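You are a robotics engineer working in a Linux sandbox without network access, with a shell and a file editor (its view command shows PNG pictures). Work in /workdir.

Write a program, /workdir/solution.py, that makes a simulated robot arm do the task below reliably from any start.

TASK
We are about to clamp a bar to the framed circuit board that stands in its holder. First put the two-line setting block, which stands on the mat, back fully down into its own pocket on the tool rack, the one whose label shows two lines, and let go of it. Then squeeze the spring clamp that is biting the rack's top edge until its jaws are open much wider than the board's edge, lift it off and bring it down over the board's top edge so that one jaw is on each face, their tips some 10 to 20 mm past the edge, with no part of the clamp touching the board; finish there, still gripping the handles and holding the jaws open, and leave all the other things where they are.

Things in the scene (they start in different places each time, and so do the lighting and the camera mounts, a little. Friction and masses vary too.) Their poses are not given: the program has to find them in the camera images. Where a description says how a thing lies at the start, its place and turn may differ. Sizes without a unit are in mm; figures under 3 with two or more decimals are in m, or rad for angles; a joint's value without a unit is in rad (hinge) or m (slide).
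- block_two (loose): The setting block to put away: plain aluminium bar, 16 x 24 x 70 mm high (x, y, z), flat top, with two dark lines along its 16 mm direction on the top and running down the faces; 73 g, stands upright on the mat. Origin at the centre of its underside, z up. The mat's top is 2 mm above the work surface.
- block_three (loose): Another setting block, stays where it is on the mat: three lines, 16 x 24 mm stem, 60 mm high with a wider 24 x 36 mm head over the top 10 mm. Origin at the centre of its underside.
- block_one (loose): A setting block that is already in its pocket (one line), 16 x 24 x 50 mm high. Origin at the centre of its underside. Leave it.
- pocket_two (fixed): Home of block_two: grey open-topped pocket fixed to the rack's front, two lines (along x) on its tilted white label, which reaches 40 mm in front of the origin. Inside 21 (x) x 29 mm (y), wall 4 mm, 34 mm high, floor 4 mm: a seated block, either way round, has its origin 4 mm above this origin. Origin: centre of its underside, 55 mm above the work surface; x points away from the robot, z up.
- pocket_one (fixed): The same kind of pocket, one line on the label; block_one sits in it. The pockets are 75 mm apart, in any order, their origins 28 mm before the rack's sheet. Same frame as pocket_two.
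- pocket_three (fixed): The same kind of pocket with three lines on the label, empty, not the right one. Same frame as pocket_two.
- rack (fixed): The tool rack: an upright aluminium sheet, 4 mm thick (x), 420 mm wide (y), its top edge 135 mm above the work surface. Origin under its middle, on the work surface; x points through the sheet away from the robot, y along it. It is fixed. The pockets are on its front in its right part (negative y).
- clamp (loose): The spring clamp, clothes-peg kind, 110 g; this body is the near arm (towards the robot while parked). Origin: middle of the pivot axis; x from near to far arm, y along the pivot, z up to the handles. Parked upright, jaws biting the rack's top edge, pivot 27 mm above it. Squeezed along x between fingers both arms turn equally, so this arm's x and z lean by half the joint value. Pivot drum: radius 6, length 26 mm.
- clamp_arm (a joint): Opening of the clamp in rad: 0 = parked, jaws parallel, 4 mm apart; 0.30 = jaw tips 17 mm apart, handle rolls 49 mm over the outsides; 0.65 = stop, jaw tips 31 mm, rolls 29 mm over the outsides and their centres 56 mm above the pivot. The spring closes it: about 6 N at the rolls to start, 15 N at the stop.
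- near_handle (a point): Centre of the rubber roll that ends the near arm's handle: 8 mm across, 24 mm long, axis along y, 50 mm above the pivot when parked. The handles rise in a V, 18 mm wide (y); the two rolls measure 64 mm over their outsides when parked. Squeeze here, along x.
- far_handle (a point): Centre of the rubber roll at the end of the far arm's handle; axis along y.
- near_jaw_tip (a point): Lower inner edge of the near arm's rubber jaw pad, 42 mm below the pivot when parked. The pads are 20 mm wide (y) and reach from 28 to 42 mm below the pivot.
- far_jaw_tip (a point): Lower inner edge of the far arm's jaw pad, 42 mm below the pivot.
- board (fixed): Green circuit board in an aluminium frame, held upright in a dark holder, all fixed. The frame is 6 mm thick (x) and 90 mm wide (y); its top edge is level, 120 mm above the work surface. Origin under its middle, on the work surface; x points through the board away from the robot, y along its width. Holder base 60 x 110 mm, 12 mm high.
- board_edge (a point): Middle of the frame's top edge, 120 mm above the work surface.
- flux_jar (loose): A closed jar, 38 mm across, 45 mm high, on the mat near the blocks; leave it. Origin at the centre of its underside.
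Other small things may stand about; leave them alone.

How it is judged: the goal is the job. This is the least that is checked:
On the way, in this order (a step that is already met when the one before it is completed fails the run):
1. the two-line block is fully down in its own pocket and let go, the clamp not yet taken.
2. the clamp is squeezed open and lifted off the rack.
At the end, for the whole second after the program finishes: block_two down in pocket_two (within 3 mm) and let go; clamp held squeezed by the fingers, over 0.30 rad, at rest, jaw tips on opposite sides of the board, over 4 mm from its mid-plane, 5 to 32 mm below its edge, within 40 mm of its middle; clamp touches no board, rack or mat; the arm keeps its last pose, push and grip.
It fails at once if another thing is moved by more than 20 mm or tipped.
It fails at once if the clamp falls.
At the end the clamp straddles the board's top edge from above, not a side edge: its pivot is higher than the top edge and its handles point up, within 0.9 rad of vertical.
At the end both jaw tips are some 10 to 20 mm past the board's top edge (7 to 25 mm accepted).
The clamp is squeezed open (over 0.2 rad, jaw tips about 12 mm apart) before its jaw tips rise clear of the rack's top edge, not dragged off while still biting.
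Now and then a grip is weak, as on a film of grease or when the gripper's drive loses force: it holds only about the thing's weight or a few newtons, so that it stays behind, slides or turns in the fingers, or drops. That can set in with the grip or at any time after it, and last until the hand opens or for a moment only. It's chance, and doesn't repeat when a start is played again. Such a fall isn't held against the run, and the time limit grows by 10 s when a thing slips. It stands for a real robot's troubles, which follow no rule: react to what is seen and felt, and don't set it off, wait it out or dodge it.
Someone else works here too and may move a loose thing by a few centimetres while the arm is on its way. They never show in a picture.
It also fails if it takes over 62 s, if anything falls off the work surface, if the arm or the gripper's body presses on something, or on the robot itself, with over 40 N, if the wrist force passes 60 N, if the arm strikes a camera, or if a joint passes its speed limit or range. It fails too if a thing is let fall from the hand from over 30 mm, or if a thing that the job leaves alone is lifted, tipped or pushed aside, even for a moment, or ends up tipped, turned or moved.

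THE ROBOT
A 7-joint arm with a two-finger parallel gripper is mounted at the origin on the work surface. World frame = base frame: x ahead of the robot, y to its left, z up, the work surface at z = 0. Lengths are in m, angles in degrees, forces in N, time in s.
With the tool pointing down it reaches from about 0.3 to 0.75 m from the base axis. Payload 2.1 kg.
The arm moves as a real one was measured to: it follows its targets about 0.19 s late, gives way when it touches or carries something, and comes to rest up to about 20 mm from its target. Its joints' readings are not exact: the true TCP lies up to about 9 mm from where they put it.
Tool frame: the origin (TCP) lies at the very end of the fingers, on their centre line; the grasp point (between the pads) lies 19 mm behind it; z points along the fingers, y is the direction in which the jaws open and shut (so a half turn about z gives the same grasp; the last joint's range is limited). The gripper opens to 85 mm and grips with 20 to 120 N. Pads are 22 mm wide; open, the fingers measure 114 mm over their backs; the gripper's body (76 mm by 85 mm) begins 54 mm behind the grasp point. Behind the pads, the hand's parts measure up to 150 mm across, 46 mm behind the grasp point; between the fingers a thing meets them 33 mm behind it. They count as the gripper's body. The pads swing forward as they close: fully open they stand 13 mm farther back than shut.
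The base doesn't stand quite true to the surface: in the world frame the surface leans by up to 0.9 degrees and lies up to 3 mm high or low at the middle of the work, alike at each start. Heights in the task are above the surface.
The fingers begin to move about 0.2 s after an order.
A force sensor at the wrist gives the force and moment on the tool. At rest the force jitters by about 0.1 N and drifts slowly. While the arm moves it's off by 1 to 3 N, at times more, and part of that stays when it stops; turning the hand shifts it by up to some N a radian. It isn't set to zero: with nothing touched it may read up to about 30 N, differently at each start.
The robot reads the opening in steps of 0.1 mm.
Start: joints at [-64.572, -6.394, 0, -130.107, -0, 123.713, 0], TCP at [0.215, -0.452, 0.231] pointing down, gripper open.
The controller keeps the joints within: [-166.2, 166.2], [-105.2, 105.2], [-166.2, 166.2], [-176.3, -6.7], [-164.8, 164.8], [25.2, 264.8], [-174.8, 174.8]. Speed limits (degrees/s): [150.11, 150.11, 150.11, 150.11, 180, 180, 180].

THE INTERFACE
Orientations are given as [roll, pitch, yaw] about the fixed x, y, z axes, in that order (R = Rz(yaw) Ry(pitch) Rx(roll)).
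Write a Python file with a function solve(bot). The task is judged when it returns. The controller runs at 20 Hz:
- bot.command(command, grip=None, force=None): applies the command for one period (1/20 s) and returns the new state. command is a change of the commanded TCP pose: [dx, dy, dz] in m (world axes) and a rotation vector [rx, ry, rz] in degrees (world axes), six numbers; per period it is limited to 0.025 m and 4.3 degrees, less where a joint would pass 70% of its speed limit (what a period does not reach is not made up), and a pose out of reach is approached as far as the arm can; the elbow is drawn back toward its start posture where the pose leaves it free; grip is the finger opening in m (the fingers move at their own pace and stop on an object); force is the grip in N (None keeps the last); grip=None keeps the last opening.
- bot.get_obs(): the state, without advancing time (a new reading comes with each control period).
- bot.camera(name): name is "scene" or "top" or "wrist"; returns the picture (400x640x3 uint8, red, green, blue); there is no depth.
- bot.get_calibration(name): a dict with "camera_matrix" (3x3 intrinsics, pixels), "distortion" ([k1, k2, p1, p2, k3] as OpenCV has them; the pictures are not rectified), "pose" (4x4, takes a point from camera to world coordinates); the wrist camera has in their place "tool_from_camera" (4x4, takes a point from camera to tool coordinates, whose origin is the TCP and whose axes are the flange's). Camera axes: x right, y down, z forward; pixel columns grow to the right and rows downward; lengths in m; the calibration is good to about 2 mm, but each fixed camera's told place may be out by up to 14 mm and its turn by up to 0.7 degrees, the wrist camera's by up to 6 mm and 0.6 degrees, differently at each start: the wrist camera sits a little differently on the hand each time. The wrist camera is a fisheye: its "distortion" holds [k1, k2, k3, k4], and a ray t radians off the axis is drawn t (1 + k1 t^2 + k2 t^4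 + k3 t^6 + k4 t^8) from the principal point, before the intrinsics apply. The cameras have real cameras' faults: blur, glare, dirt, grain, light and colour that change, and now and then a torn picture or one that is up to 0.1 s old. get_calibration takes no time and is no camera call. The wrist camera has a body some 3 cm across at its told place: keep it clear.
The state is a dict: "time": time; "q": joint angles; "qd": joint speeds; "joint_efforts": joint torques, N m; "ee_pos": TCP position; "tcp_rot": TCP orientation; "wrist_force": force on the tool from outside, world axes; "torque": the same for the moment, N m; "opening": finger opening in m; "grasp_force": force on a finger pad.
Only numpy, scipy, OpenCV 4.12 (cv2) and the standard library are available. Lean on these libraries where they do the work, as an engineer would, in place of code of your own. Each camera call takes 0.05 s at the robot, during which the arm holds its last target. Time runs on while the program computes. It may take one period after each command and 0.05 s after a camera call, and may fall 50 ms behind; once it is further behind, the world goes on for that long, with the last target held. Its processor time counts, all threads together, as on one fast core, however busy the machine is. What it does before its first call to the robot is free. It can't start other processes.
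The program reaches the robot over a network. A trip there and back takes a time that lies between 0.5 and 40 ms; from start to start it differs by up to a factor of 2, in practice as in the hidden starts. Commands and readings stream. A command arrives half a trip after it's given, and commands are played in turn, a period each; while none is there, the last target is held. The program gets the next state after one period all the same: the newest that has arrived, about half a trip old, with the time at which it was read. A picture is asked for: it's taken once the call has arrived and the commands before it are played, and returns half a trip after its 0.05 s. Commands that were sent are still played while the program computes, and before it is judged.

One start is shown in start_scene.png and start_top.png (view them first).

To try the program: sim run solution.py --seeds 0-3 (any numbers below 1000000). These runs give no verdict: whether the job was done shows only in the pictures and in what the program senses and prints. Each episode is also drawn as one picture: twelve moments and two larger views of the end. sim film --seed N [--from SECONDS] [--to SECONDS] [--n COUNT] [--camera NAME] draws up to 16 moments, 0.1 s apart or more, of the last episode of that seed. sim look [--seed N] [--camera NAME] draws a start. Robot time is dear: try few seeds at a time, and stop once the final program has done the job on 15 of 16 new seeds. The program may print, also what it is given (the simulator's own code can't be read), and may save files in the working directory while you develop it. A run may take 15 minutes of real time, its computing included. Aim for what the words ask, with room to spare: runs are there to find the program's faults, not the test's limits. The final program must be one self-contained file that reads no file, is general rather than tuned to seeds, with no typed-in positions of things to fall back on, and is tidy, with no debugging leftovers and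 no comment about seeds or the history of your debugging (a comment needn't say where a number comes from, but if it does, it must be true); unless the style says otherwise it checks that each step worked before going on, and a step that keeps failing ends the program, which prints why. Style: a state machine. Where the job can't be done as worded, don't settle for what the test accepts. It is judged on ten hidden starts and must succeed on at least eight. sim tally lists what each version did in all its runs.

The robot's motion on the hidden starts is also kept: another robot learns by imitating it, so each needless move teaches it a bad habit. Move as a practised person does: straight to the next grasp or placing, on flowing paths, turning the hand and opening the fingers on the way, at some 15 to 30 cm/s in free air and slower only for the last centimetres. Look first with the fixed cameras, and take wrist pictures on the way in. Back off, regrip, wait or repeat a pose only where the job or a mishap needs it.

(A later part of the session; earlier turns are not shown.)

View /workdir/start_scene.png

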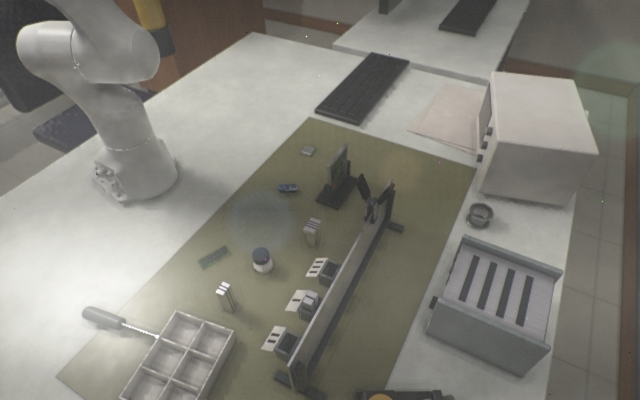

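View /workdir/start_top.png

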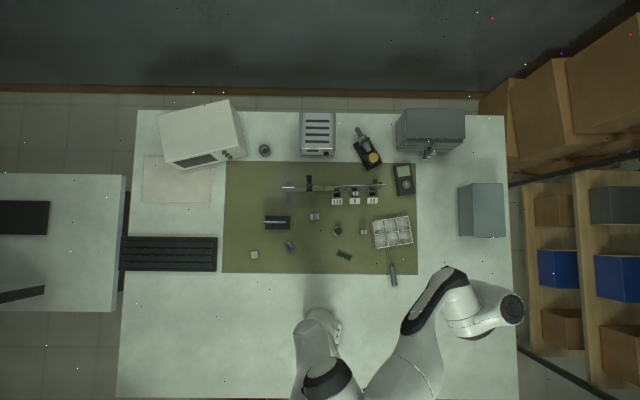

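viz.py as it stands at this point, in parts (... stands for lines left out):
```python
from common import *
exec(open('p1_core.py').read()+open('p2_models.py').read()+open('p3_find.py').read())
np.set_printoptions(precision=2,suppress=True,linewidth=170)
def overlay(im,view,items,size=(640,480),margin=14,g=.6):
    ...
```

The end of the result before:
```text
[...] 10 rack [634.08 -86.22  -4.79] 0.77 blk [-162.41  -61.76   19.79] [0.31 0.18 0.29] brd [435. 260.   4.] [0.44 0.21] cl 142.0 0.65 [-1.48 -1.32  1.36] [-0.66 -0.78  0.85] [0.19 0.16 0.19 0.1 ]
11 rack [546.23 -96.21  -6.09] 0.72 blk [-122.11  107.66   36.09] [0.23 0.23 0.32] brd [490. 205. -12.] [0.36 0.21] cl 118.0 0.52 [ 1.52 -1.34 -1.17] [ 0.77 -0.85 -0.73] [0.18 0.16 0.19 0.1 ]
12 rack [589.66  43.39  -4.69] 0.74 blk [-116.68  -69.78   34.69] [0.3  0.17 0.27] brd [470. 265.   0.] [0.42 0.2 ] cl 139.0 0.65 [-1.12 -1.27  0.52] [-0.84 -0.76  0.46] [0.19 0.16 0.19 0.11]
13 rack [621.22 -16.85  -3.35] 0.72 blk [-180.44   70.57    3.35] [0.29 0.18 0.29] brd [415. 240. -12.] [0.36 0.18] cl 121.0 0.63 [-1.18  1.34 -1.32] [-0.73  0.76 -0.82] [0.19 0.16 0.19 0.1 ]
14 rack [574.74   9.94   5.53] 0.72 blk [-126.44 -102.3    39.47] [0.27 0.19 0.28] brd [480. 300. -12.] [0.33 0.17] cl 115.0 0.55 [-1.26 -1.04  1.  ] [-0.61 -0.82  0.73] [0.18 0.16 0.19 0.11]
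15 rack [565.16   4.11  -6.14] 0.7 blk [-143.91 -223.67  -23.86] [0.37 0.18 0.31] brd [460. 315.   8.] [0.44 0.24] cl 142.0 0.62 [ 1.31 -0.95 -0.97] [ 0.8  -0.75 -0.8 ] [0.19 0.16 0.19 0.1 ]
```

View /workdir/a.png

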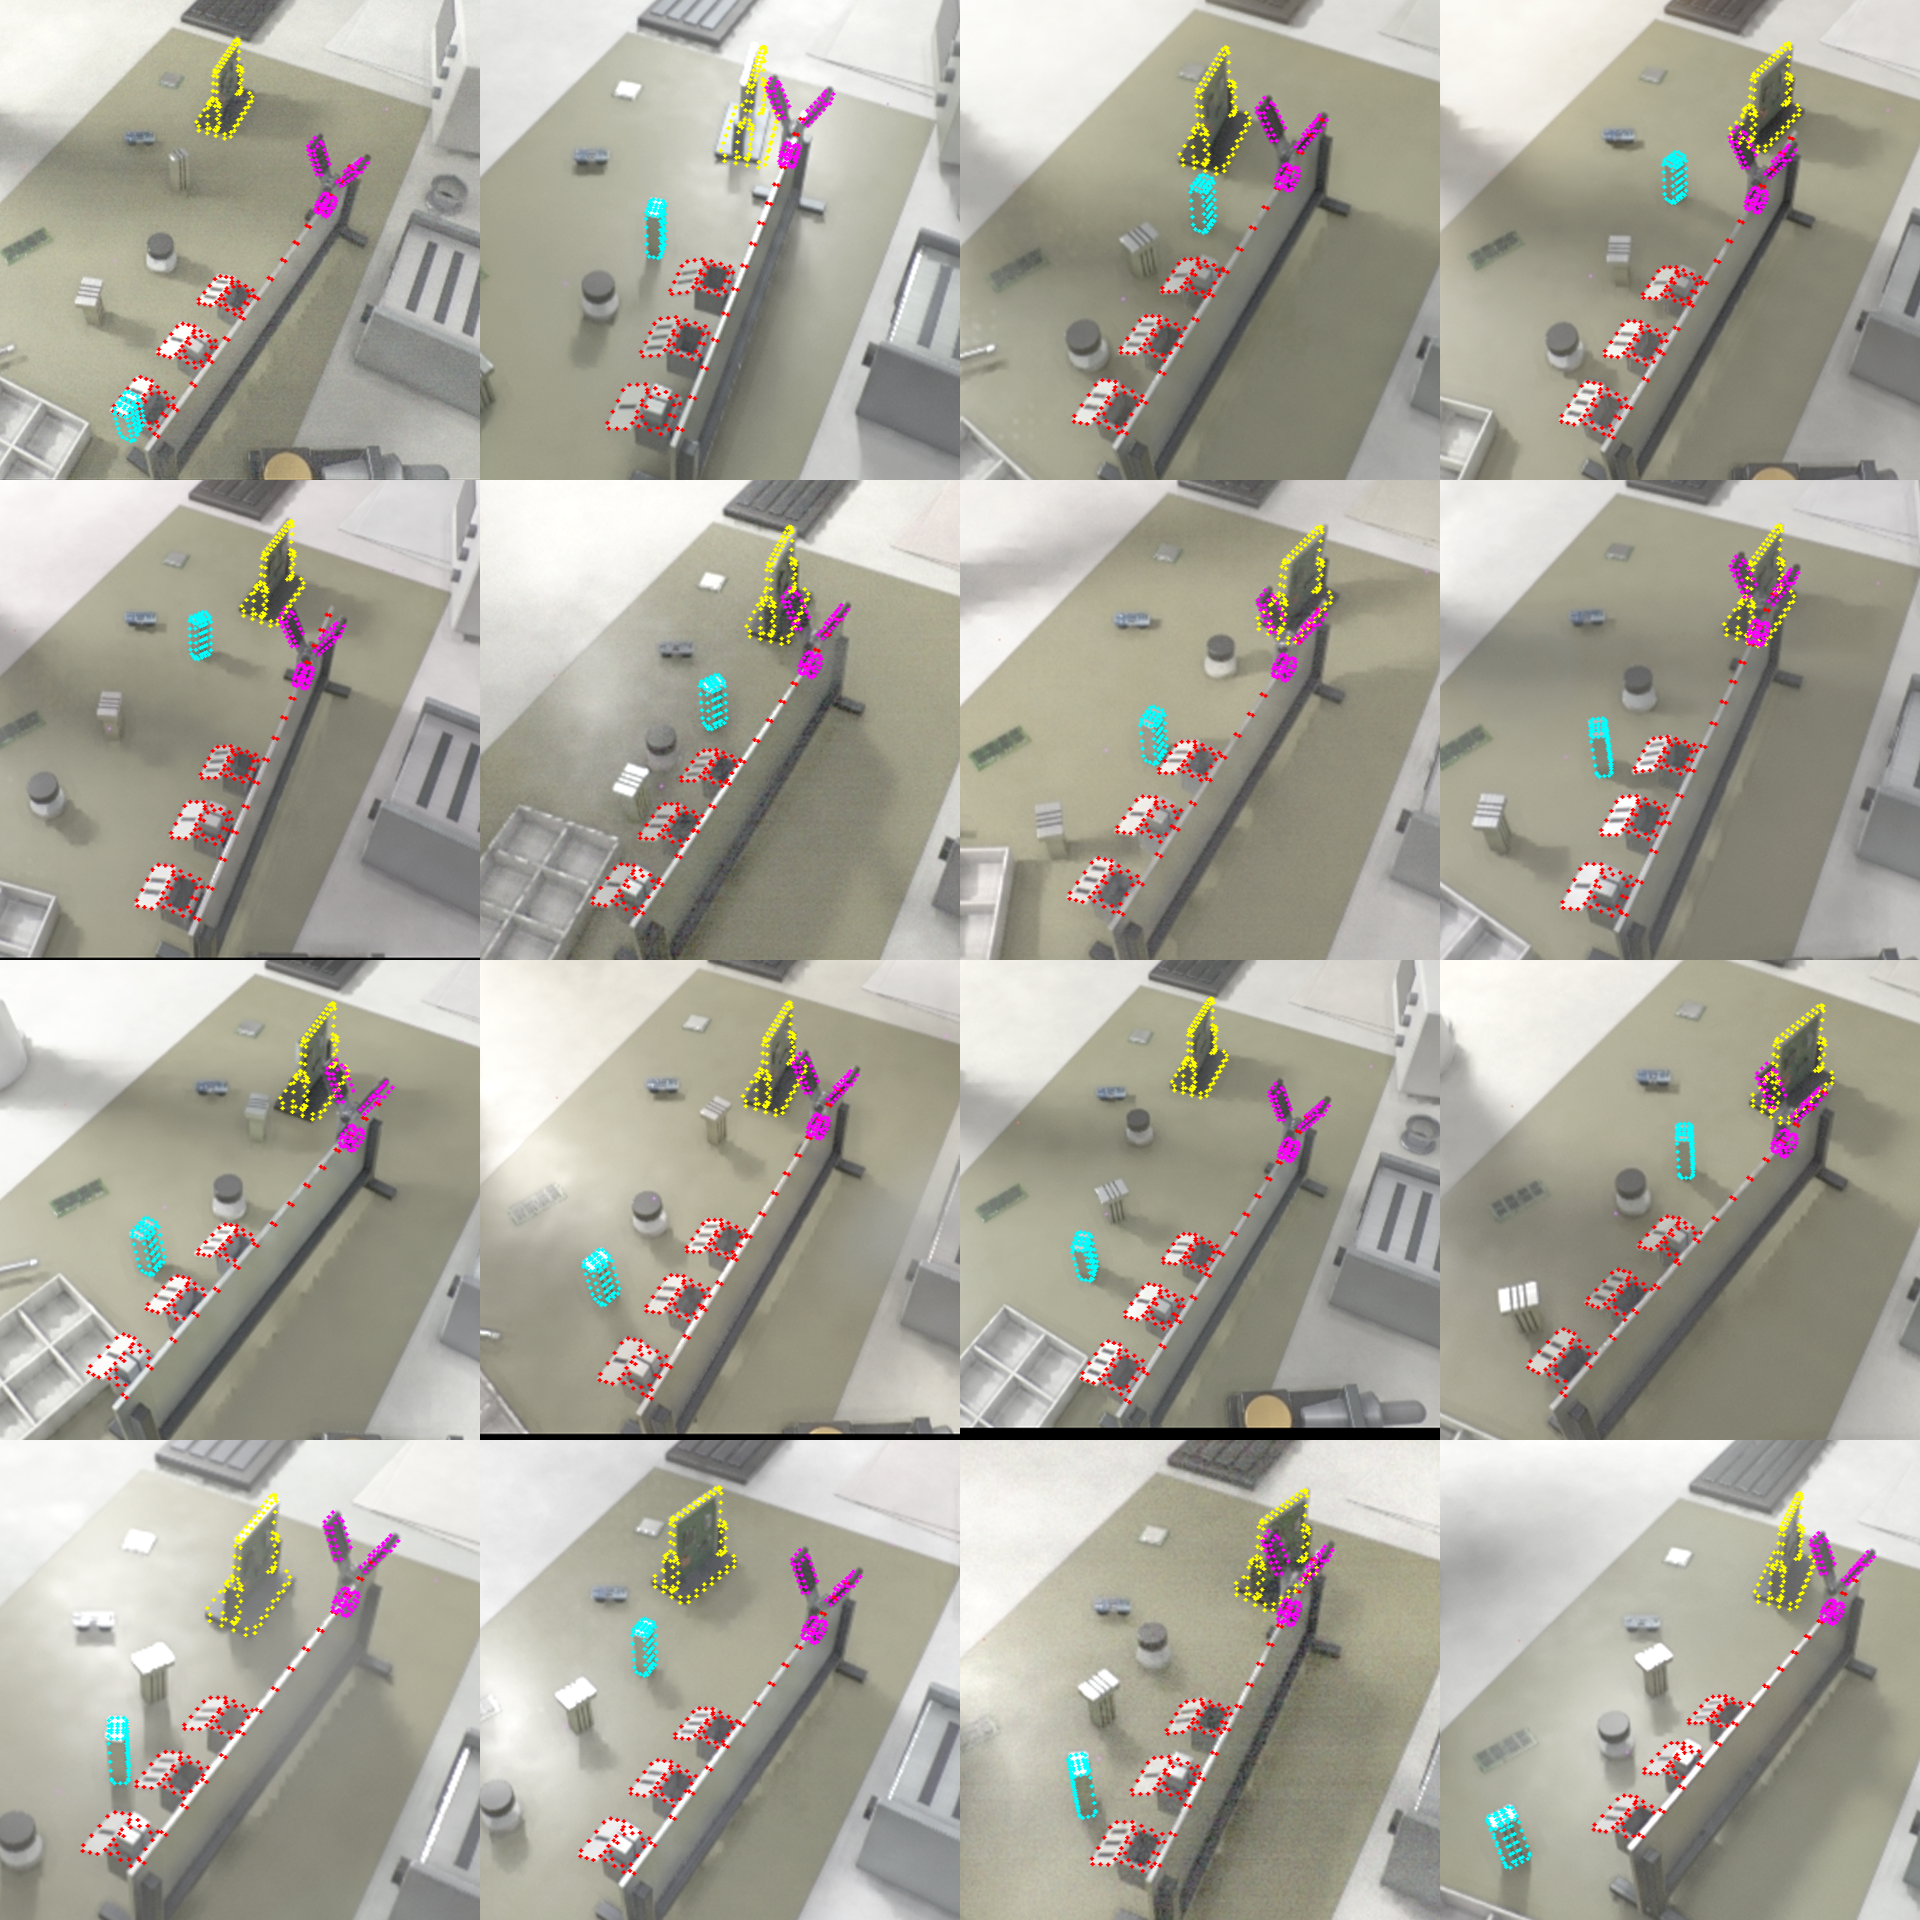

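```bash
cd /workdir; python3 - <<'E'
s=open('p3_find.py').read()
a=s.index('def find_block');b=s.index('def find_board')
s=s[:a]+'''def by_pockets(rack, T):
    x, y, _ = apply(inverse(rack), T[:3, 3])
    return x > -75 * MM and abs(y + 90 * MM) < 105 * MM


def find_block(views, rack, centre, half, step, degrees=range(-90, 90, 15), tries=2):
    """The two-line block standing near centre. A place that suits the three-line block better is passed over."""
    poses = turned(centre, degrees)
    scores = joint_sweep(views, BLOCK_ROUGH, poses, half, step, centre[2, 3] + BLOCK_HEIGHT)
    slack = (0.005, 0.005, 0.003, 0.01, 0.01, 0.15)

    def fitted(shape, T):
        fits = [view.fit(shape, T, slack, (2.5, 1.5, 1.5), pivot=(0, 0, BLOCK_HEIGHT)) for view in views]
        return Match(fits[0].pose, np.mean([match.score for match in fits]))

    found = [fitted(BLOCK, start.pose) for start in peaks_of(scores, poses, step, tries, 15 * MM)
             if not by_pockets(rack, start.pose)]
    for match in sorted(found, key=lambda match: -match.score):
        rivals = [match.pose @ pose((0, y * MM, 10 * MM)) for y in (-3.5, 3.5)]
        if match.score > max(fitted(OTHER_BLOCK, T).score for T in rivals):
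            return match
    return Match(centre, 0.0)


'''+s[b:]
s=s.replace('''    return [m for m in found if (np.abs(apply(inverse(rack), m.pose[:3, 3])[:2]) > (0.04, 0.23)).any()]''','''    clear = [m for m in found if (np.abs(apply(inverse(rack), m.pose[:3, 3])[:2]) > (0.04, 0.23)).any()]
    return clear[0] if clear else Match(poses[0], 0.0)''')
open('p3_find.py','w').write(s)
s=open('t4.py').read()
s=s.replace("b,oth=find_block(V,pose((r.pose[0,3]-.17,r.pose[1,3],MAT)),(.09,.3),.003)","b=[find_block(V,r.pose,pose((r.pose[0,3]-.17,r.pose[1,3],MAT)),(.1,.3),.003,tries=10)]").replace("+[oth.score]","").replace("bd=find_board(V,r.pose)","bd=[find_board(V,r.pose)]")
s=s.replace(",*ev,",",'toboard',np.linalg.norm(apply(inverse(bd[0].pose),b[0].pose[:3,3])[:2]-[0,-.045]).round(3),")
open('t4.py','w').write(s)
E
python3 t4.py 0 16
cat > p4_arm.py <<'E'

# ---------------------------------------------------------------- the arm

PERIOD, LAG = 0.05, 0.2
FAST, BRISK, SLOW = 0.28, 0.16, 0.05
ACCELERATION = 0.7
TURN_RATE, TURN_ACCELERATION = 70 * DEG, 220 * DEG
HAND_DOWN = pose(roll=np.pi)


def limited(vector, length):
    return vector * min(1.0, length / (np.linalg.norm(vector) + 1e-12))


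class Arm:
    """Leads the hand along smooth paths, and trims its commands by what the arm falls short."""

    def __init__(self, bot):
        self.bot = bot
        self.read(bot.get_obs())
        self.lead = self.tool.copy()
        self.commanded = self.tool.copy()
        self.velocity = np.zeros(6)
        self.trim = np.zeros(6)
        self.trail = deque([(self.time, self.lead)], 12)
        self.order = {}
        self.lens = bot.get_calibration("wrist")
        self.mount = np.asarray(self.lens["tool_from_camera"])

    def read(self, state):
        roll, pitch, yaw = np.radians(state["tcp_rot"])
        self.tool = pose(state["ee_pos"], yaw, pitch, roll)
        self.time, self.opening = state["time"], state["opening"]
        self.force = np.array(state["wrist_force"])
        self.squeeze = state["grasp_force"]

    def fingers(self, opening, force=None):
        self.order = {"grip": opening, "force": force}

    def step(self, goal=None, speed=FAST, beyond=0.0, trimming=True):
        """One period toward goal, braking for a stop that lies beyond further on."""
        gap = np.zeros(6) if goal is None else difference(goal, self.lead)
        length, angle = np.linalg.norm(gap[:3]), np.linalg.norm(gap[3:])
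        rate = min(TURN_RATE, np.sqrt(TURN_ACCELERATION * angle), 8 * angle)
        speed = min(speed, np.sqrt(ACCELERATION * (length + beyond)), 8 * (length + beyond))
        change = np.r_[unit(gap[:3]) * speed, unit(gap[3:]) * rate] - self.velocity
        self.velocity += np.r_[limited(change[:3], ACCELERATION * PERIOD), limited(change[3:], TURN_ACCELERATION * PERIOD)]
        self.lead = moved(self.lead, self.velocity * PERIOD)

        if trimming:
            times, poses = zip(*self.trail)
            path = np.array([difference(T, self.tool) for T in poses])
            shortfall = np.array([np.interp(self.time - LAG, times, column) for column in path.T])
            pace = np.linalg.norm(self.velocity[:3]) / 0.12 + np.linalg.norm(self.velocity[3:]) / 0.6
            self.trim += shortfall * 3.0 * PERIOD / (1 + pace ** 2)
            self.trim = np.r_[limited(self.trim[:3], 25 * MM), limited(self.trim[3:], 4 * DEG)]
        change = difference(moved(self.lead, self.trim), self.commanded)
        change = np.r_[limited(change[:3], 24 * MM), limited(change[3:], 4.2 * DEG)]
        self.commanded = moved(self.commanded, change)
        self.read(self.bot.command(np.r_[change[:3], change[3:] / DEG], **self.order))
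        self.order = {}
        self.trail.append((self.time, self.lead))

    def travel(self, route, speed=FAST, corner=25 * MM, trimming=True):
        """Follow the poses that route() gives, rounding the corners. Yields after each period,
        so that the caller can watch, change the route or break off."""
        leg = 0
        while True:
            poses = route()
            while leg < len(poses) - 1 and distance(poses[leg], self.lead) < corner:
                leg += 1
            beyond = sum(distance(a, b) for a, b in zip(poses[leg:], poses[leg + 1:]))
            self.step(poses[leg], speed, min(beyond, 2 * corner), trimming)
            yield
            if leg == len(poses) - 1 and self.near(poses[leg], 1 * MM, 1 * DEG, self.lead):
                return

    def go(self, *poses, **options):
        for _ in self.travel(lambda: poses, **options):
            pass

    def near(self, goal, length, angle, T=None):
        gap = difference(goal, self.tool if T is None else T)
        return np.linalg.norm(gap[:3]) < length and np.linalg.norm(gap[3:]) < angle

    def settle(self, goal, length, angle=1.5 * DEG, patience=1.0):
        """Wait until the hand itself is at goal."""
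        deadline = self.time + patience
        while not self.near(goal, length, angle) and self.time < deadline:
            self.step(goal, BRISK)

    def halt(self):
        """Stop where the hand is now."""
        self.velocity[:] = 0
        self.lead = self.tool.copy()
        self.trail.clear()
        self.trail.append((self.time, self.lead))

    def work_fingers(self, opening, force=None):
        """Order the fingers, and wait until they have stopped."""
        self.fingers(opening, force)
        goal, start, readings = self.lead, self.time, deque(maxlen=3)
        while self.time < start + 0.4 or (np.ptp(readings) > 0.3 * MM and self.time < start + 2):
            self.step(goal, trimming=False)
            readings.append(self.opening)

    def look(self):
        """A wrist picture, placed in the world."""
        picture = self.bot.camera("wrist")
        self.read(self.bot.get_obs())
        return View(picture, self.lens, self.tool @ self.mount, placed(hand_solids(self.opening), self.tool))

E
cat > p5_job.py <<'E'

# ---------------------------------------------------------------- the job

BLOCK_GRIP = pose((0, 0, BLOCK_HEIGHT - 27 * MM)) @ HAND_DOWN
CLAMP_GRIP = pose((0, 0, 50 * MM - 16 * MM - pad_setback(64 * MM)), -np.pi / 2) @ HAND_DOWN
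BLOCK_OPENING, FULL_OPENING = 48 * MM, 85 * MM
CLAMP_STOP = 0.65
CLAMP_OPEN = clamp_shape(3, CLAMP_STOP)
JAW_REACH = 39 * MM
JAW_DEPTH = 15 * MM


def note(*a): pass


class Stuck(Exception):
    """A step keeps failing."""


def raised(T, height):
    return shifted(T, height * UP)


def at_height(T, height):
    return raised(T, height - T[2, 3])


class Job:
    """The state machine: each state is a method that returns the next state."""

    def __init__(self, bot):
        self.bot, self.arm = bot, Arm(bot)
        self.visits = {}
        self.rack = self.block = self.board = self.clamp = self.held = None
        self.labels = np.zeros(3)

    def run(self):
        state = self.survey
        while state:
            name = state.__name__
            self.visits[name] = self.visits.get(name, 0) + 1
            if self.visits[name] > 4:
                raise Stuck(f"'{name}' keeps failing")
            print(f"{self.arm.time:5.1f} s  {name}")
            state = state()

    @property
    def pocket(self):
        return self.rack @ POCKETS[self.labels.argmax()]

    def fixed_view(self, name):
        picture = np.sort([self.bot.camera(name) for _ in range(3)], axis=0)[1]
        lens = self.bot.get_calibration(name)
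        return View(picture, lens, np.asarray(lens["pose"]))

    def calibrate_mount(self):
        arm = self.arm
        told = np.asarray(arm.lens["tool_from_camera"])
        view, pads = View(self.bot.camera("wrist"), arm.lens, told), pads_shape(arm.opening)
        poses, step = [pose((0, 0, z * MM)) for z in range(-9, 7, 3)], 0.8 * MM
        start = peaks_of(view.sweep(pads, poses, (0.016, 0.012), step, -0.013), poses, step, 1)[0]
        match = view.fit(pads, start.pose, [0.01] * 3 + [0.005] * 3, pivot=told[:3, 3], prior=np.eye(4))
        arm.mount = inverse(match.pose) @ told
        note('mount', match)
        return match.score > 0.5

    def survey(self):
        if not self.calibrate_mount():
            return self.survey
        views = [self.fixed_view("scene"), self.fixed_view("top")]
        rack = find_rack(views)
        self.rack = rack.pose
        for view in views:
            view.blockers = placed(RACK.solids, self.rack)
        self.labels = sum(two_line_evidence(view, self.rack) for view in views)
        block = find_block(views, self.rack, self.rack @ pose((-0.17, 0, MAT)), (0.1, 0.3), 3 * MM, tries=10)
        board, clamp = find_board(views, self.rack), find_clamp(views, self.rack)
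        self.block, self.board, self.clamp = block.pose, board.pose, clamp.pose
        note('survey', rack, block, board, clamp, self.labels)
        if rack.score < 0.4:
            return self.survey
        return self.reach_block

    def see_rack(self, view, half, shape=RACK):
        poses, step = turned(self.rack, (-1.5, 0, 1.5)), 2 * MM
        start = peaks_of(view.sweep(RACK_ROUGH, poses, (half, half), step, 0.085), poses, step, 1)[0]
        match = view.fit(shape, start.pose, [0.01] * 3 + [0.02] * 3, pivot=(-0.04, -0.09, 0.085))
        note('rack', match, view, shape)
        if match.score < 0.45:
            return False
        correction = match.pose @ inverse(self.rack)
        self.rack, self.board, self.clamp = match.pose, correction @ self.board, correction @ self.clamp
        self.labels += two_line_evidence(view, self.rack)
        return True

    def see_block(self, half, degrees=range(-90, 90, 15)):
        view = self.arm.look()
        match = find_block([view], self.rack, pose((*self.block[:2, 3], self.block[2, 3]), yaw_of(self.block)), half, 2.5 * MM, degrees)
        note('block', match, view, BLOCK)
        if match.score < 0.45:
            return False
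        self.block = match.pose
        return True

    def block_grip(self):
        turn = (yaw_of(self.block) - yaw_of(self.rack) + 100 * DEG) % np.pi - 100 * DEG
        return pose(self.block[:3, 3], yaw_of(self.rack) + turn) @ BLOCK_GRIP

    def reach_block(self):
        arm = self.arm
        arm.fingers(BLOCK_OPENING)
        def route():
            grip = self.block_grip()
            return [raised(grip, 85 * MM), raised(grip, 40 * MM)]
        last = arm.time
        for _ in arm.travel(route, corner=35 * MM):
            if distance(arm.tool, self.block) < 0.27 and arm.time > last + 0.3:
                self.see_block((0.06, 0.06))
                last = arm.time
        arm.settle(route()[-1], 3 * MM, 3 * DEG)
        if not self.see_block((0.05, 0.05)):
            raise Stuck("no block")
        if not arm.near(route()[-1], 7 * MM, 7 * DEG):
            return self.reach_block
        return self.grip_block

    def grip_block(self):
        arm = self.arm
        grip = self.block_grip()
        arm.go(grip, speed=0.1)
        arm.settle(grip, 2 * MM)
        arm.work_fingers(0, 60)
        self.held = inverse(arm.tool) @ grip @ inverse(BLOCK_GRIP)
        note('held0', self.held, arm.opening, arm.squeeze)
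        return self.carry_block

    def see_held_block(self, view):
        T = self.arm.tool
        start = self.held.copy()
        match = view.fit(BLOCK, T @ start, (0.003, 0.001, 0.003, 0.005, 0.01, 0.005), pivot=(0, 0, 0.055))
        note('inhand', Match(inverse(T) @ match.pose, match.score), view, BLOCK, match.pose)
        self.held = inverse(T) @ match.pose

    def over_pocket(self, height):
        return self.pocket @ pose((0, 0, height)) @ inverse(self.held)

    def carry_block(self):
        arm = self.arm
        lift = raised(arm.lead, 95 * MM)
        def route():
            over = self.over_pocket(POCKET_RIM + 35 * MM)
            side = apply(inverse(self.pocket), lift[:3, 3])[1]
            front = shifted(over, self.pocket[:3, :3] @ (-55 * MM, 0.25 * side, 0))
            return [lift, front, over, self.over_pocket(POCKET_RIM + 10 * MM)]
        last = arm.time
        for _ in arm.travel(route):
            if arm.time > last + 0.3:
                view = arm.look()
                self.see_held_block(view)
                if distance(arm.tool, self.pocket) < 0.17:
                    self.see_rack(view, 0.03)
                last = arm.time
        return self.insert_block

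    def insert_block(self):
        arm = self.arm
        for _ in range(3):
            arm.settle(self.over_pocket(POCKET_RIM + 10 * MM), 1.5 * MM, 1 * DEG)
            view = arm.look()
            self.see_held_block(view)
            view.blockers += placed(BLOCK.solids, arm.tool @ self.held)
            self.see_rack(view, 0.008, POCKET_ROW)
            if arm.near(self.over_pocket(POCKET_RIM + 10 * MM), 2 * MM, 1.5 * DEG):
                break
        rest = arm.force.copy()
        for _ in arm.travel(lambda: [self.over_pocket(POCKET_FLOOR - 5 * MM)], speed=0.04):
            note('ins', inverse(self.pocket) @ arm.tool @ self.held, arm.force - rest)
            if (arm.force - rest)[2] > 5:
                break
        arm.halt()
        self.see_held_block(arm.look())
        note('end', inverse(self.pocket) @ arm.tool @ self.held, arm.force - rest)
        if apply(inverse(self.pocket), (arm.tool @ self.held)[:3, 3])[2] > 0.012:
            raise Stuck('rim')
        arm.work_fingers(BLOCK_OPENING)
        return self.reach_clamp

    def see_clamp(self, half):
        view = self.arm.look()
        poses, step = [self.clamp], 2 * MM
        start = peaks_of(view.sweep(CLAMP_ROUGH, poses, half, step, 0.2), poses, step, 1)[0]
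        match = view.fit(CLAMP, start.pose, (0.005, 0.005, 0.003, 0.01, 0.01, 0.01), pivot=(0, 0, 0.04))
        note('clamp', match, view, CLAMP)
        if match.score < 0.35:
            return False
        self.clamp = match.pose
        return True

    def reach_clamp(self):
        arm = self.arm
        out = raised(arm.lead, 75 * MM)
        def route():
            grip = self.clamp @ CLAMP_GRIP
            return [out, shifted(raised(grip, 50 * MM), self.rack[:3, 1] * -0.07), raised(grip, 50 * MM), raised(grip, 25 * MM)]
        last = arm.time
        for _ in arm.travel(route):
            if arm.tool[2, 3] > 0.16:
                arm.fingers(FULL_OPENING)
            if distance(arm.tool, self.clamp) < 0.12 and arm.time > last + 0.3:
                self.see_clamp((0.02, 0.05))
                last = arm.time
        arm.settle(route()[-1], 3 * MM, 3 * DEG)
        if not self.see_clamp((0.02, 0.05)):
            raise Stuck("no clamp")
        return self.grip_clamp

    def see_held_clamp(self, view):
        T = self.arm.tool
        match = view.fit(CLAMP_OPEN, T @ self.held, (0.001, 0.003, 0.003, 0.02, 0.02, 0.005), pivot=(0, 0, 0.056))
        note('inhand', Match(inverse(T) @ match.pose, match.score), view, CLAMP_OPEN, match.pose)
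        self.held = inverse(T) @ match.pose

    def grip_clamp(self):
        arm = self.arm
        grip = self.clamp @ CLAMP_GRIP
        arm.go(grip, speed=0.1)
        arm.settle(grip, 2 * MM)
        self.see_clamp((0.005, 0.005))
        arm.work_fingers(0, 40)
        self.held = inverse(arm.tool) @ raised(self.clamp, -12 * MM)
        note('held0', self.held, arm.opening, arm.squeeze)
        self.see_held_clamp(arm.look())
        return self.carry_clamp

    def over_board(self, height, along=0):
        return self.board @ pose((0, along, BOARD_TOP + JAW_REACH + height)) @ inverse(self.held)

    def see_board(self, view, half):
        poses, step = turned(self.board, (-4, 0, 4)), 2 * MM
        view.blockers += placed(CLAMP_OPEN.solids, self.arm.tool @ self.held)
        start = peaks_of(view.sweep(BOARD_ROUGH, poses, (half, half), step, 0.06), poses, step, 1)[0]
        match = view.fit(BOARD, start.pose, [0.01] * 3 + [0.02, 0.02, 0.05], (5, 4, 3, 2, 1.5), pivot=(0, 0, BOARD_TOP))
        note('board', match, view, BOARD)
        if match.score > 0.4:
            self.board = match.pose

    def carry_clamp(self):
        arm = self.arm
        lift = raised(arm.lead, 65 * MM)
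        last = arm.time
        for _ in arm.travel(lambda: [lift, self.over_board(35 * MM, -0.06)], corner=20 * MM):
            if arm.time > last + 0.3:
                view = arm.look()
                self.see_held_clamp(view)
                self.see_board(view, 0.03)
                last = arm.time
        for goal in (lambda: self.over_board(35 * MM, -0.06), lambda: self.over_board(15 * MM), lambda: self.over_board(-JAW_DEPTH)):
            arm.go(goal(), speed=0.1)
            arm.settle(goal(), 1.5 * MM)
            view = arm.look()
            self.see_held_clamp(view)
            self.see_board(view, 0.01)
            note('rel', inverse(self.board) @ arm.tool @ self.held, arm.force)
        return None


def solve(bot):
    try:
        Job(bot).run()
    except Stuck as reason:
        print(f"Stopped: {reason}")
E
cat > devtail.py <<'E'

import pickle, hashlib, traceback
np.set_printoptions(precision=2,suppress=True,linewidth=200)
LOG=dict(obs=[],ims=[],notes=[],ticks=[])
def show(T): return np.r_[T[:3,3]*1000,Rotation.from_matrix(T[:3,:3]).as_euler('xyz',degrees=True)]
class Rec:
    def __init__(s,b): s.b=b
    def __getattr__(s,n): return getattr(s.b,n)
    def command(s,c,**k):
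        o=s.b.command(c,**k);LOG['obs'].append(o);a=JOB[0].arm;LOG['ticks'].append((a.lead,a.trim.copy(),k));return o
    def camera(s,n):
        im=s.b.camera(n);LOG['ims'].append((n,s.b.get_obs(),im));return im
JOB=[]
def note(tag,*a):
    out=[];ov={}
    for x in a:
        if isinstance(x,Match): out+=[show(x.pose),round(x.score,2)];ov['T']=x.pose
        elif isinstance(x,View): ov.update(pose=x.pose,blockers=list(x.blockers),im=len(LOG['ims'])-1)
        elif isinstance(x,Shape): ov['rows']=x.__dict__
        elif isinstance(x,np.ndarray) and x.shape==(4,4):
            if 'pose' in ov: ov['T']=x
            else: out.append(show(x))
        else: out.append(x)
    LOG['notes'].append((JOB[0].arm.time,tag,out,ov))
_print=print
def print(*a): _print(*a);LOG['notes'].append((JOB[0].arm.time,'#',list(a),{}))
_init=Job.__init__
def _i(s,b): JOB.append(s);_init(s,b)
Job.__init__=_i
_solve=solve
def solve(bot):
    LOG['cal']={n:bot.get_calibration(n) for n in('scene','top','wrist')}
    try: _solve(Rec(bot))
    except Exception: _print(traceback.format_exc())
    LOG['mount']=JOB[0].arm.mount
    name=hashlib.md5(LOG['cal']['scene']['pose'].tobytes()).hexdigest()[:6];_print('LOG',name)
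    pickle.dump(LOG,open(f'd/log_{name}.pkl','wb'))
E
cat > run.sh <<'E'
#!/bin/bash
# usage: run.sh seeds [extra dev file]
cd /workdir; cat p1_core.py p2_models.py p3_find.py p4_arm.py p5_job.py devtail.py $2 > dev.py
sim run dev.py --seeds $1 > out.txt 2>&1
python3 - <<'P'
import re,os
t=open('out.txt').read()
for b in re.split(r'(?m)^(?=seed \d+:)',t):
    m=re.match(r'seed (\d+):',b);h=re.search(r'LOG (\w+)',b)
    if m and h: os.replace(f'd/log_{h[1]}.pkl',f'd/run_{m[1]}.pkl')
    print(re.sub(r'\n\s+(\d+\.\d) s  ',r' |\1 ',re.sub(r'\n\s+LOG \w+','',b)).strip())
P
E
chmod +x run.sh
cat > rep.py <<'E'
from viz import *
import sys
L=pickle.load(open(f'd/run_{sys.argv[1]}.pkl','rb'));t0,t1=(float(sys.argv[2]),float(sys.argv[3])) if len(sys.argv)>3 else (0,99)
tags=sys.argv[4].split(',') if len(sys.argv)>4 else None
I=[]
for t,tag,out,ov in L['notes']:
    if not t0<=t<=t1 or (tags and tag not in tags): continue
    print(f'{t:.2f}',tag,*out)
    if 'rows' in ov:
        sh=Shape(1);sh.__dict__=ov['rows'];n,o,im=L['ims'][ov['im']]
        I.append(txt(overlay(im,View(im,L['cal'][n],ov['pose'],ov['blockers']),[(sh,ov['T'])],(330,280)),f'{t:.2f} {tag} {out[1]}'))
if I: save('a.png',tile(I[:42],6))
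E
./run.sh 3; python3 rep.py 3
```

View /workdir/a.png

```text
0 rack [639.85 -78.99  -6.9 ] 0.72 blk [-222.94  140.38  -23.62] [0.41] brd [420. 265.   4.] [0.47] cl 130.0 0.59 toboard 0.134 [0.24 0.17 0.23 0.15]
1 rack [603.78  -4.98   6.93] 0.74 blk [-123.94   66.81    6.97] [0.54] brd [490. 280.  12.] [0.28] cl 142.0 0.67 toboard 0.191 [0.22 0.19 0.23 0.14]
2 rack [561.95 -49.2    1.83] 0.71 blk [-102.08  108.25   -4.19] [0.46] brd [400. 185.   8.] [0.4] cl 109.0 0.61 toboard 0.098 [0.23 0.21 0.23 0.12]
3 rack [595.04 -81.5    0.99] 0.76 blk [-132.12  156.18  -13.35] [0.41] brd [505. 260.  -8.] [0.39] cl 97.0 0.66 toboard 0.148 [0.23 0.18 0.23 0.14]
4 rack [617.95 -39.48   6.31] 0.75 blk [-169.09  192.02  -36.15] [0.48] brd [470. 285.   0.] [0.37] cl 97.0 0.65 toboard 0.115 [0.22 0.19 0.23 0.13]
5 rack [544.2  -46.35  -0.62] 0.7 blk [-105.47   96.57  -27.4 ] [0.55] brd [420. 265.   8.] [0.38] cl 124.0 0.54 toboard 0.17 [0.24 0.2  0.24 0.13]
6 rack [575.66 -54.75  -1.45] 0.69 blk [-110.13   20.49    1.76] [0.52] brd [515. 260.  -8.] [0.35] cl 106.0 0.62 toboard 0.251 [0.26 0.2  0.23 0.13]
7 rack [587.89 -53.01   2.54] 0.78 blk [-125.66   -0.8    31.08] [0.5] brd [535. 245.  -4.] [0.36] cl 139.0 0.66 toboard 0.269 [0.23 0.19 0.23 0.13]
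8 rack [ 580.06 -108.57   -3.86] 0.75 blk [-131.82  -47.08    2.4 ] [0.61] brd [460. 200.   4.] [0.36] cl 142.0 0.49 toboard 0.302 [0.22 0.18 0.24 0.15]
9 rack [596.65 -73.44  -0.55] 0.72 blk [-142.35  -88.51  -19.8 ] [0.61] brd [475. 225.   4.] [0.47] cl 139.0 0.65 toboard 0.342 [0.25 0.19 0.24 0.15]
10 rack [634.08 -86.22  -4.79] 0.77 blk [-161.85  -60.92   19.02] [0.57] brd [435. 260.   4.] [0.44] cl 142.0 0.65 toboard 0.35 [0.24 0.17 0.23 0.14]
11 rack [546.23 -96.21  -6.09] 0.72 blk [-122.67  105.59   37.5 ] [0.45] brd [490. 205. -12.] [0.36] cl 118.0 0.52 toboard 0.146 [0.23 0.17 0.24 0.13]
12 rack [589.66  43.39  -4.69] 0.74 blk [-116.92  -70.65   29.75] [0.52] brd [470. 265.   0.] [0.42] cl 139.0 0.65 toboard 0.237 [0.24 0.18 0.23 0.13]
13 rack [621.22 -16.85  -3.35] 0.72 blk [-179.39   69.59    7.6 ] [0.55] brd [415. 240. -12.] [0.36] cl 121.0 0.63 toboard 0.139 [0.24 0.18 0.23 0.13]
14 rack [574.74   9.94   5.53] 0.72 blk [-126.73 -101.17   35.51] [0.47] brd [480. 300. -12.] [0.33] cl 115.0 0.55 toboard 0.359 [0.22 0.19 0.23 0.13]
15 rack [565.16   4.11  -6.14] 0.7 blk [-144.06 -222.59  -22.9 ] [0.67] brd [460. 315.   8.] [0.44] cl 142.0 0.62 toboard 0.477 [0.23 0.16 0.24 0.14]

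seed 3: ran (25.88 s, 0.81 s of it while the program computed)
  peaks (forces smoothed over 0.04 s; joint_speed as a share of its limit): {'wrist_N': 3.64, 'joint_speed': 0.54}; upsets: ['block_two was moved 25 mm at 2.7 s']
  printed: |0.0 survey |0.0 reach_block |5.7 grip_block |7.4 carry_block |10.5 insert_block |14.4 reach_clamp |16.7 grip_clamp |18.4 carry_clamp
seed 3 drawn, picture: /workdir/pics/film_20_3.png
1 run
0.00 #   0.0 s  survey
0.00 mount [ 0.6  -0.45 -3.56 -0.02  0.01  0.03] 0.92
0.00 survey [595.09 -81.53   0.     0.     0.     0.97] 0.76 [460.28  72.37   0.99   0.01  -0.02 -11.58] 0.41 [505. 260.   0.   0.   0.  -8.] 0.4 [593.44  15.45 162.     0.     0.     0.97] 0.67 [-11.08  10.22  -8.99]
0.00 #   0.0 s  reach_block
2.85 block [447.83  99.84   1.03  -0.01  -0.02 -13.68] 0.42
3.25 block [450.26 103.86   1.01   0.01   0.05 -12.14] 0.46
3.65 block [450.15 103.29   0.56   0.02   0.03 -12.47] 0.54
4.00 block [448.45  96.24  -0.46  -0.02   0.06 -11.67] 0.78
4.41 block [450.44  91.5   -0.79  -0.17  -0.03 -10.95] 0.73
5.66 block [449.31  94.04  -1.1   -0.14  -0.05 -10.94] 0.73
5.66 #   5.7 s  grip_block
7.36 held0 [ -4.4    1.59  42.89 179.96  -0.51   0.15] 0.023084 58.69497299194336
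7.36 #   7.4 s  carry_block
7.76 inhand [ -4.44   0.18  40.63 179.92  -0.49   0.15] 0.71
8.16 inhand [ -4.47   0.04  40.5  179.88  -0.44   0.15] 0.64
8.57 inhand [ -4.27   0.06  40.54 179.84  -0.4    0.14] 0.64
8.97 inhand [ -4.04   0.06  40.64 179.8   -0.36   0.14] 0.63
9.37 inhand [ -3.59   0.02  41.31 179.75  -0.18   0.14] 0.71
9.37 rack [599.35 -93.62   5.64   0.01   0.02   1.84] 0.68
9.77 inhand [ -3.37  -0.01  41.61 179.71  -0.09   0.14] 0.76
9.77 rack [596.73 -93.    -1.53  -0.85  -0.19   1.45] 0.75
10.18 inhand [ -2.21  -0.23  42.68 179.67   0.25   0.14] 0.83
10.18 rack [593.44 -85.64  -1.    -1.19  -0.42   1.43] 0.79
10.47 #  10.5 s  insert_block
10.93 inhand [ -1.6   -0.32  43.31 179.62   0.45   0.15] 0.87
10.93 rack [593.43 -87.98   0.62  -1.4   -0.54   1.14] 0.82
11.97 inhand [ -1.42  -0.34  43.55 179.58   0.5    0.15] 0.86
11.97 rack [594.44 -87.91  -0.27  -1.36  -0.54   1.2 ] 0.84
12.62 inhand [ -1.36  -0.32  43.69 179.54   0.5    0.15] 0.87
12.62 rack [595.29 -88.26  -0.46  -1.36  -0.75   1.19] 0.82
12.68 ins [ 0.22  0.08 44.32 -0.14 -0.12  0.03] [0.11 0.25 0.1 ]
12.72 ins [ 0.65 -0.02 43.93 -0.14 -0.11  0.04] [0.09 0.28 0.29]
12.78 ins [ 0.84 -0.1  43.42 -0.12 -0.08  0.03] [0.09 0.15 0.4 ]
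12.82 ins [ 0.69 -0.08 42.62 -0.1  -0.02  0.03] [-0.02  0.2   0.42]
12.88 ins [ 0.27 -0.   41.53 -0.06  0.08  0.02] [-0.12  0.29  0.36]
12.93 ins [-0.32  0.16 40.12 -0.01  0.21  0.02] [ 0.32  0.25 -0.05]
12.97 ins [-0.98  0.28 38.53  0.04  0.36  0.01] [0.27 0.43 0.14]
13.03 ins [-1.51  0.36 36.81  0.08  0.48  0.  ] [0.19 0.31 0.42]
13.07 ins [-1.68  0.37 35.03  0.1   0.55 -0.  ] [-0.13 -0.09  0.38]
13.12 ins [-1.57  0.27 33.14  0.11  0.57 -0.01] [-0.3  -0.14  0.58]
13.18 ins [-1.17  0.14 31.25  0.1   0.55 -0.01] [0.15 0.26 0.17]
13.22 ins [-0.69 -0.06 29.25  0.08  0.51 -0.02] [-0.27  0.08  0.38]
13.28 ins [-0.13 -0.27 27.22  0.07  0.45 -0.02] [-0.26 -0.44  0.23]
13.32 ins [ 0.47 -0.45 25.13  0.04  0.39 -0.02] [-0.14  0.23  0.53]
13.38 ins [ 1.04 -0.63 23.04  0.02  0.34 -0.02] [ 0.59 -0.03  0.75]
13.43 ins [ 1.59 -0.81 20.96  0.    0.28 -0.02] [-0.25 -0.    0.66]
13.47 ins [ 2.1  -0.96 18.86 -0.01  0.23 -0.01] [0.26 0.09 0.4 ]
13.53 ins [ 2.55 -1.03 16.81 -0.02  0.2  -0.01] [ 0.09  0.78 -0.08]
13.57 ins [ 2.98 -0.93 14.8  -0.03  0.17  0.  ] [-0.16  0.3  -0.45]
13.62 ins [ 3.35 -0.88 12.81 -0.03  0.14  0.01] [0.18 0.12 0.06]
13.68 ins [ 3.58 -0.85 10.79 -0.04  0.1   0.02] [0.01 0.46 0.32]
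13.72 ins [ 3.68 -0.78  8.77 -0.05  0.07  0.02] [-0.16  0.39  0.02]
13.78 ins [ 3.52 -0.71  6.67 -0.05  0.05  0.03] [-0.04  0.16  0.75]
13.82 ins [ 3.24 -0.63  4.65 -0.05  0.04  0.02] [0.32 0.04 0.42]
13.88 inhand [ -1.62  -0.32  43.57 179.53   0.42   0.14] 0.75
13.88 end [ 2.54 -0.56  2.89 -0.06  0.12  0.01] [-0.11  0.09  0.  ]
14.38 #  14.4 s  reach_clamp
15.58 clamp [600.07  23.54 159.92  -1.34  -0.68   1.15] 0.55
15.98 clamp [597.66  20.71 159.67  -1.28  -0.6    1.07] 0.5
16.38 clamp [594.08  10.93 160.26  -1.33  -0.44   1.01] 0.51
16.73 clamp [595.11  12.14 163.19  -1.4   -0.46   0.89] 0.6
16.73 #  16.7 s  grip_clamp
17.64 clamp [595.14  15.55 163.68  -1.59  -0.44   0.88] 0.58
18.39 held0 [ -4.45  -0.99  37.61 179.85   0.09 -90.31] 0.026796 41.94824516773224
18.44 inhand [ -4.36   0.18  37.69 179.34  -0.41 -90.31] 0.61
18.44 #  18.4 s  carry_clamp
18.84 inhand [ -4.59   0.32  37.1  179.19  -0.37 -90.31] 0.61
18.84 board [530.7  258.86  -8.88  -1.23  -1.03  -5.03] 0.49
19.24 inhand [ -4.83   0.3   36.14 179.19  -0.33 -90.32] 0.57
19.24 board [513.1  269.99  -1.68  -1.34  -1.27  -9.31] 0.71
19.64 inhand [ -4.93   0.26  35.47 179.03  -0.2  -90.34] 0.56
19.64 board [509.1  265.52   1.29  -0.72  -1.57  -8.48] 0.67
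20.05 inhand [ -5.06   0.35  35.04 179.    -0.26 -90.35] 0.56
20.05 board [510.11 264.23  -5.49  -0.63  -1.72  -7.63] 0.75
20.45 inhand [ -5.3    0.26  34.39 178.96  -0.09 -90.37] 0.65
20.45 board [512.37 261.78  -7.21  -0.81  -1.85  -8.22] 0.8
21.05 inhand [ -5.45   0.32  33.99 178.97  -0.1  -90.38] 0.66
21.05 board [516.18 258.34  -2.48  -0.69  -1.5   -8.44] 0.86
21.05 rel [ -5.95 -57.09 190.87  -0.06  -0.42   0.25] [ 3.14 -0.07 -1.11]
22.90 inhand [ -5.52   0.36  33.84 178.97  -0.12 -90.39] 0.62
22.90 board [516.5  257.08  -6.95  -0.23  -1.46  -8.4 ] 0.77
22.90 rel [  2.99   5.67 175.81  -0.47  -0.06   0.01] [ 3.06  0.14 -1.11]
24.51 inhand [ -5.48   0.08  33.99 178.96   0.17 -90.41] 0.62
24.51 board [516.84 258.92  -6.59  -0.34  -1.4   -8.35] 0.78
24.51 rel [  0.14  -2.81 142.1    0.02  -0.5   -0.16] [ 3.13 -0.05 -0.81]
```

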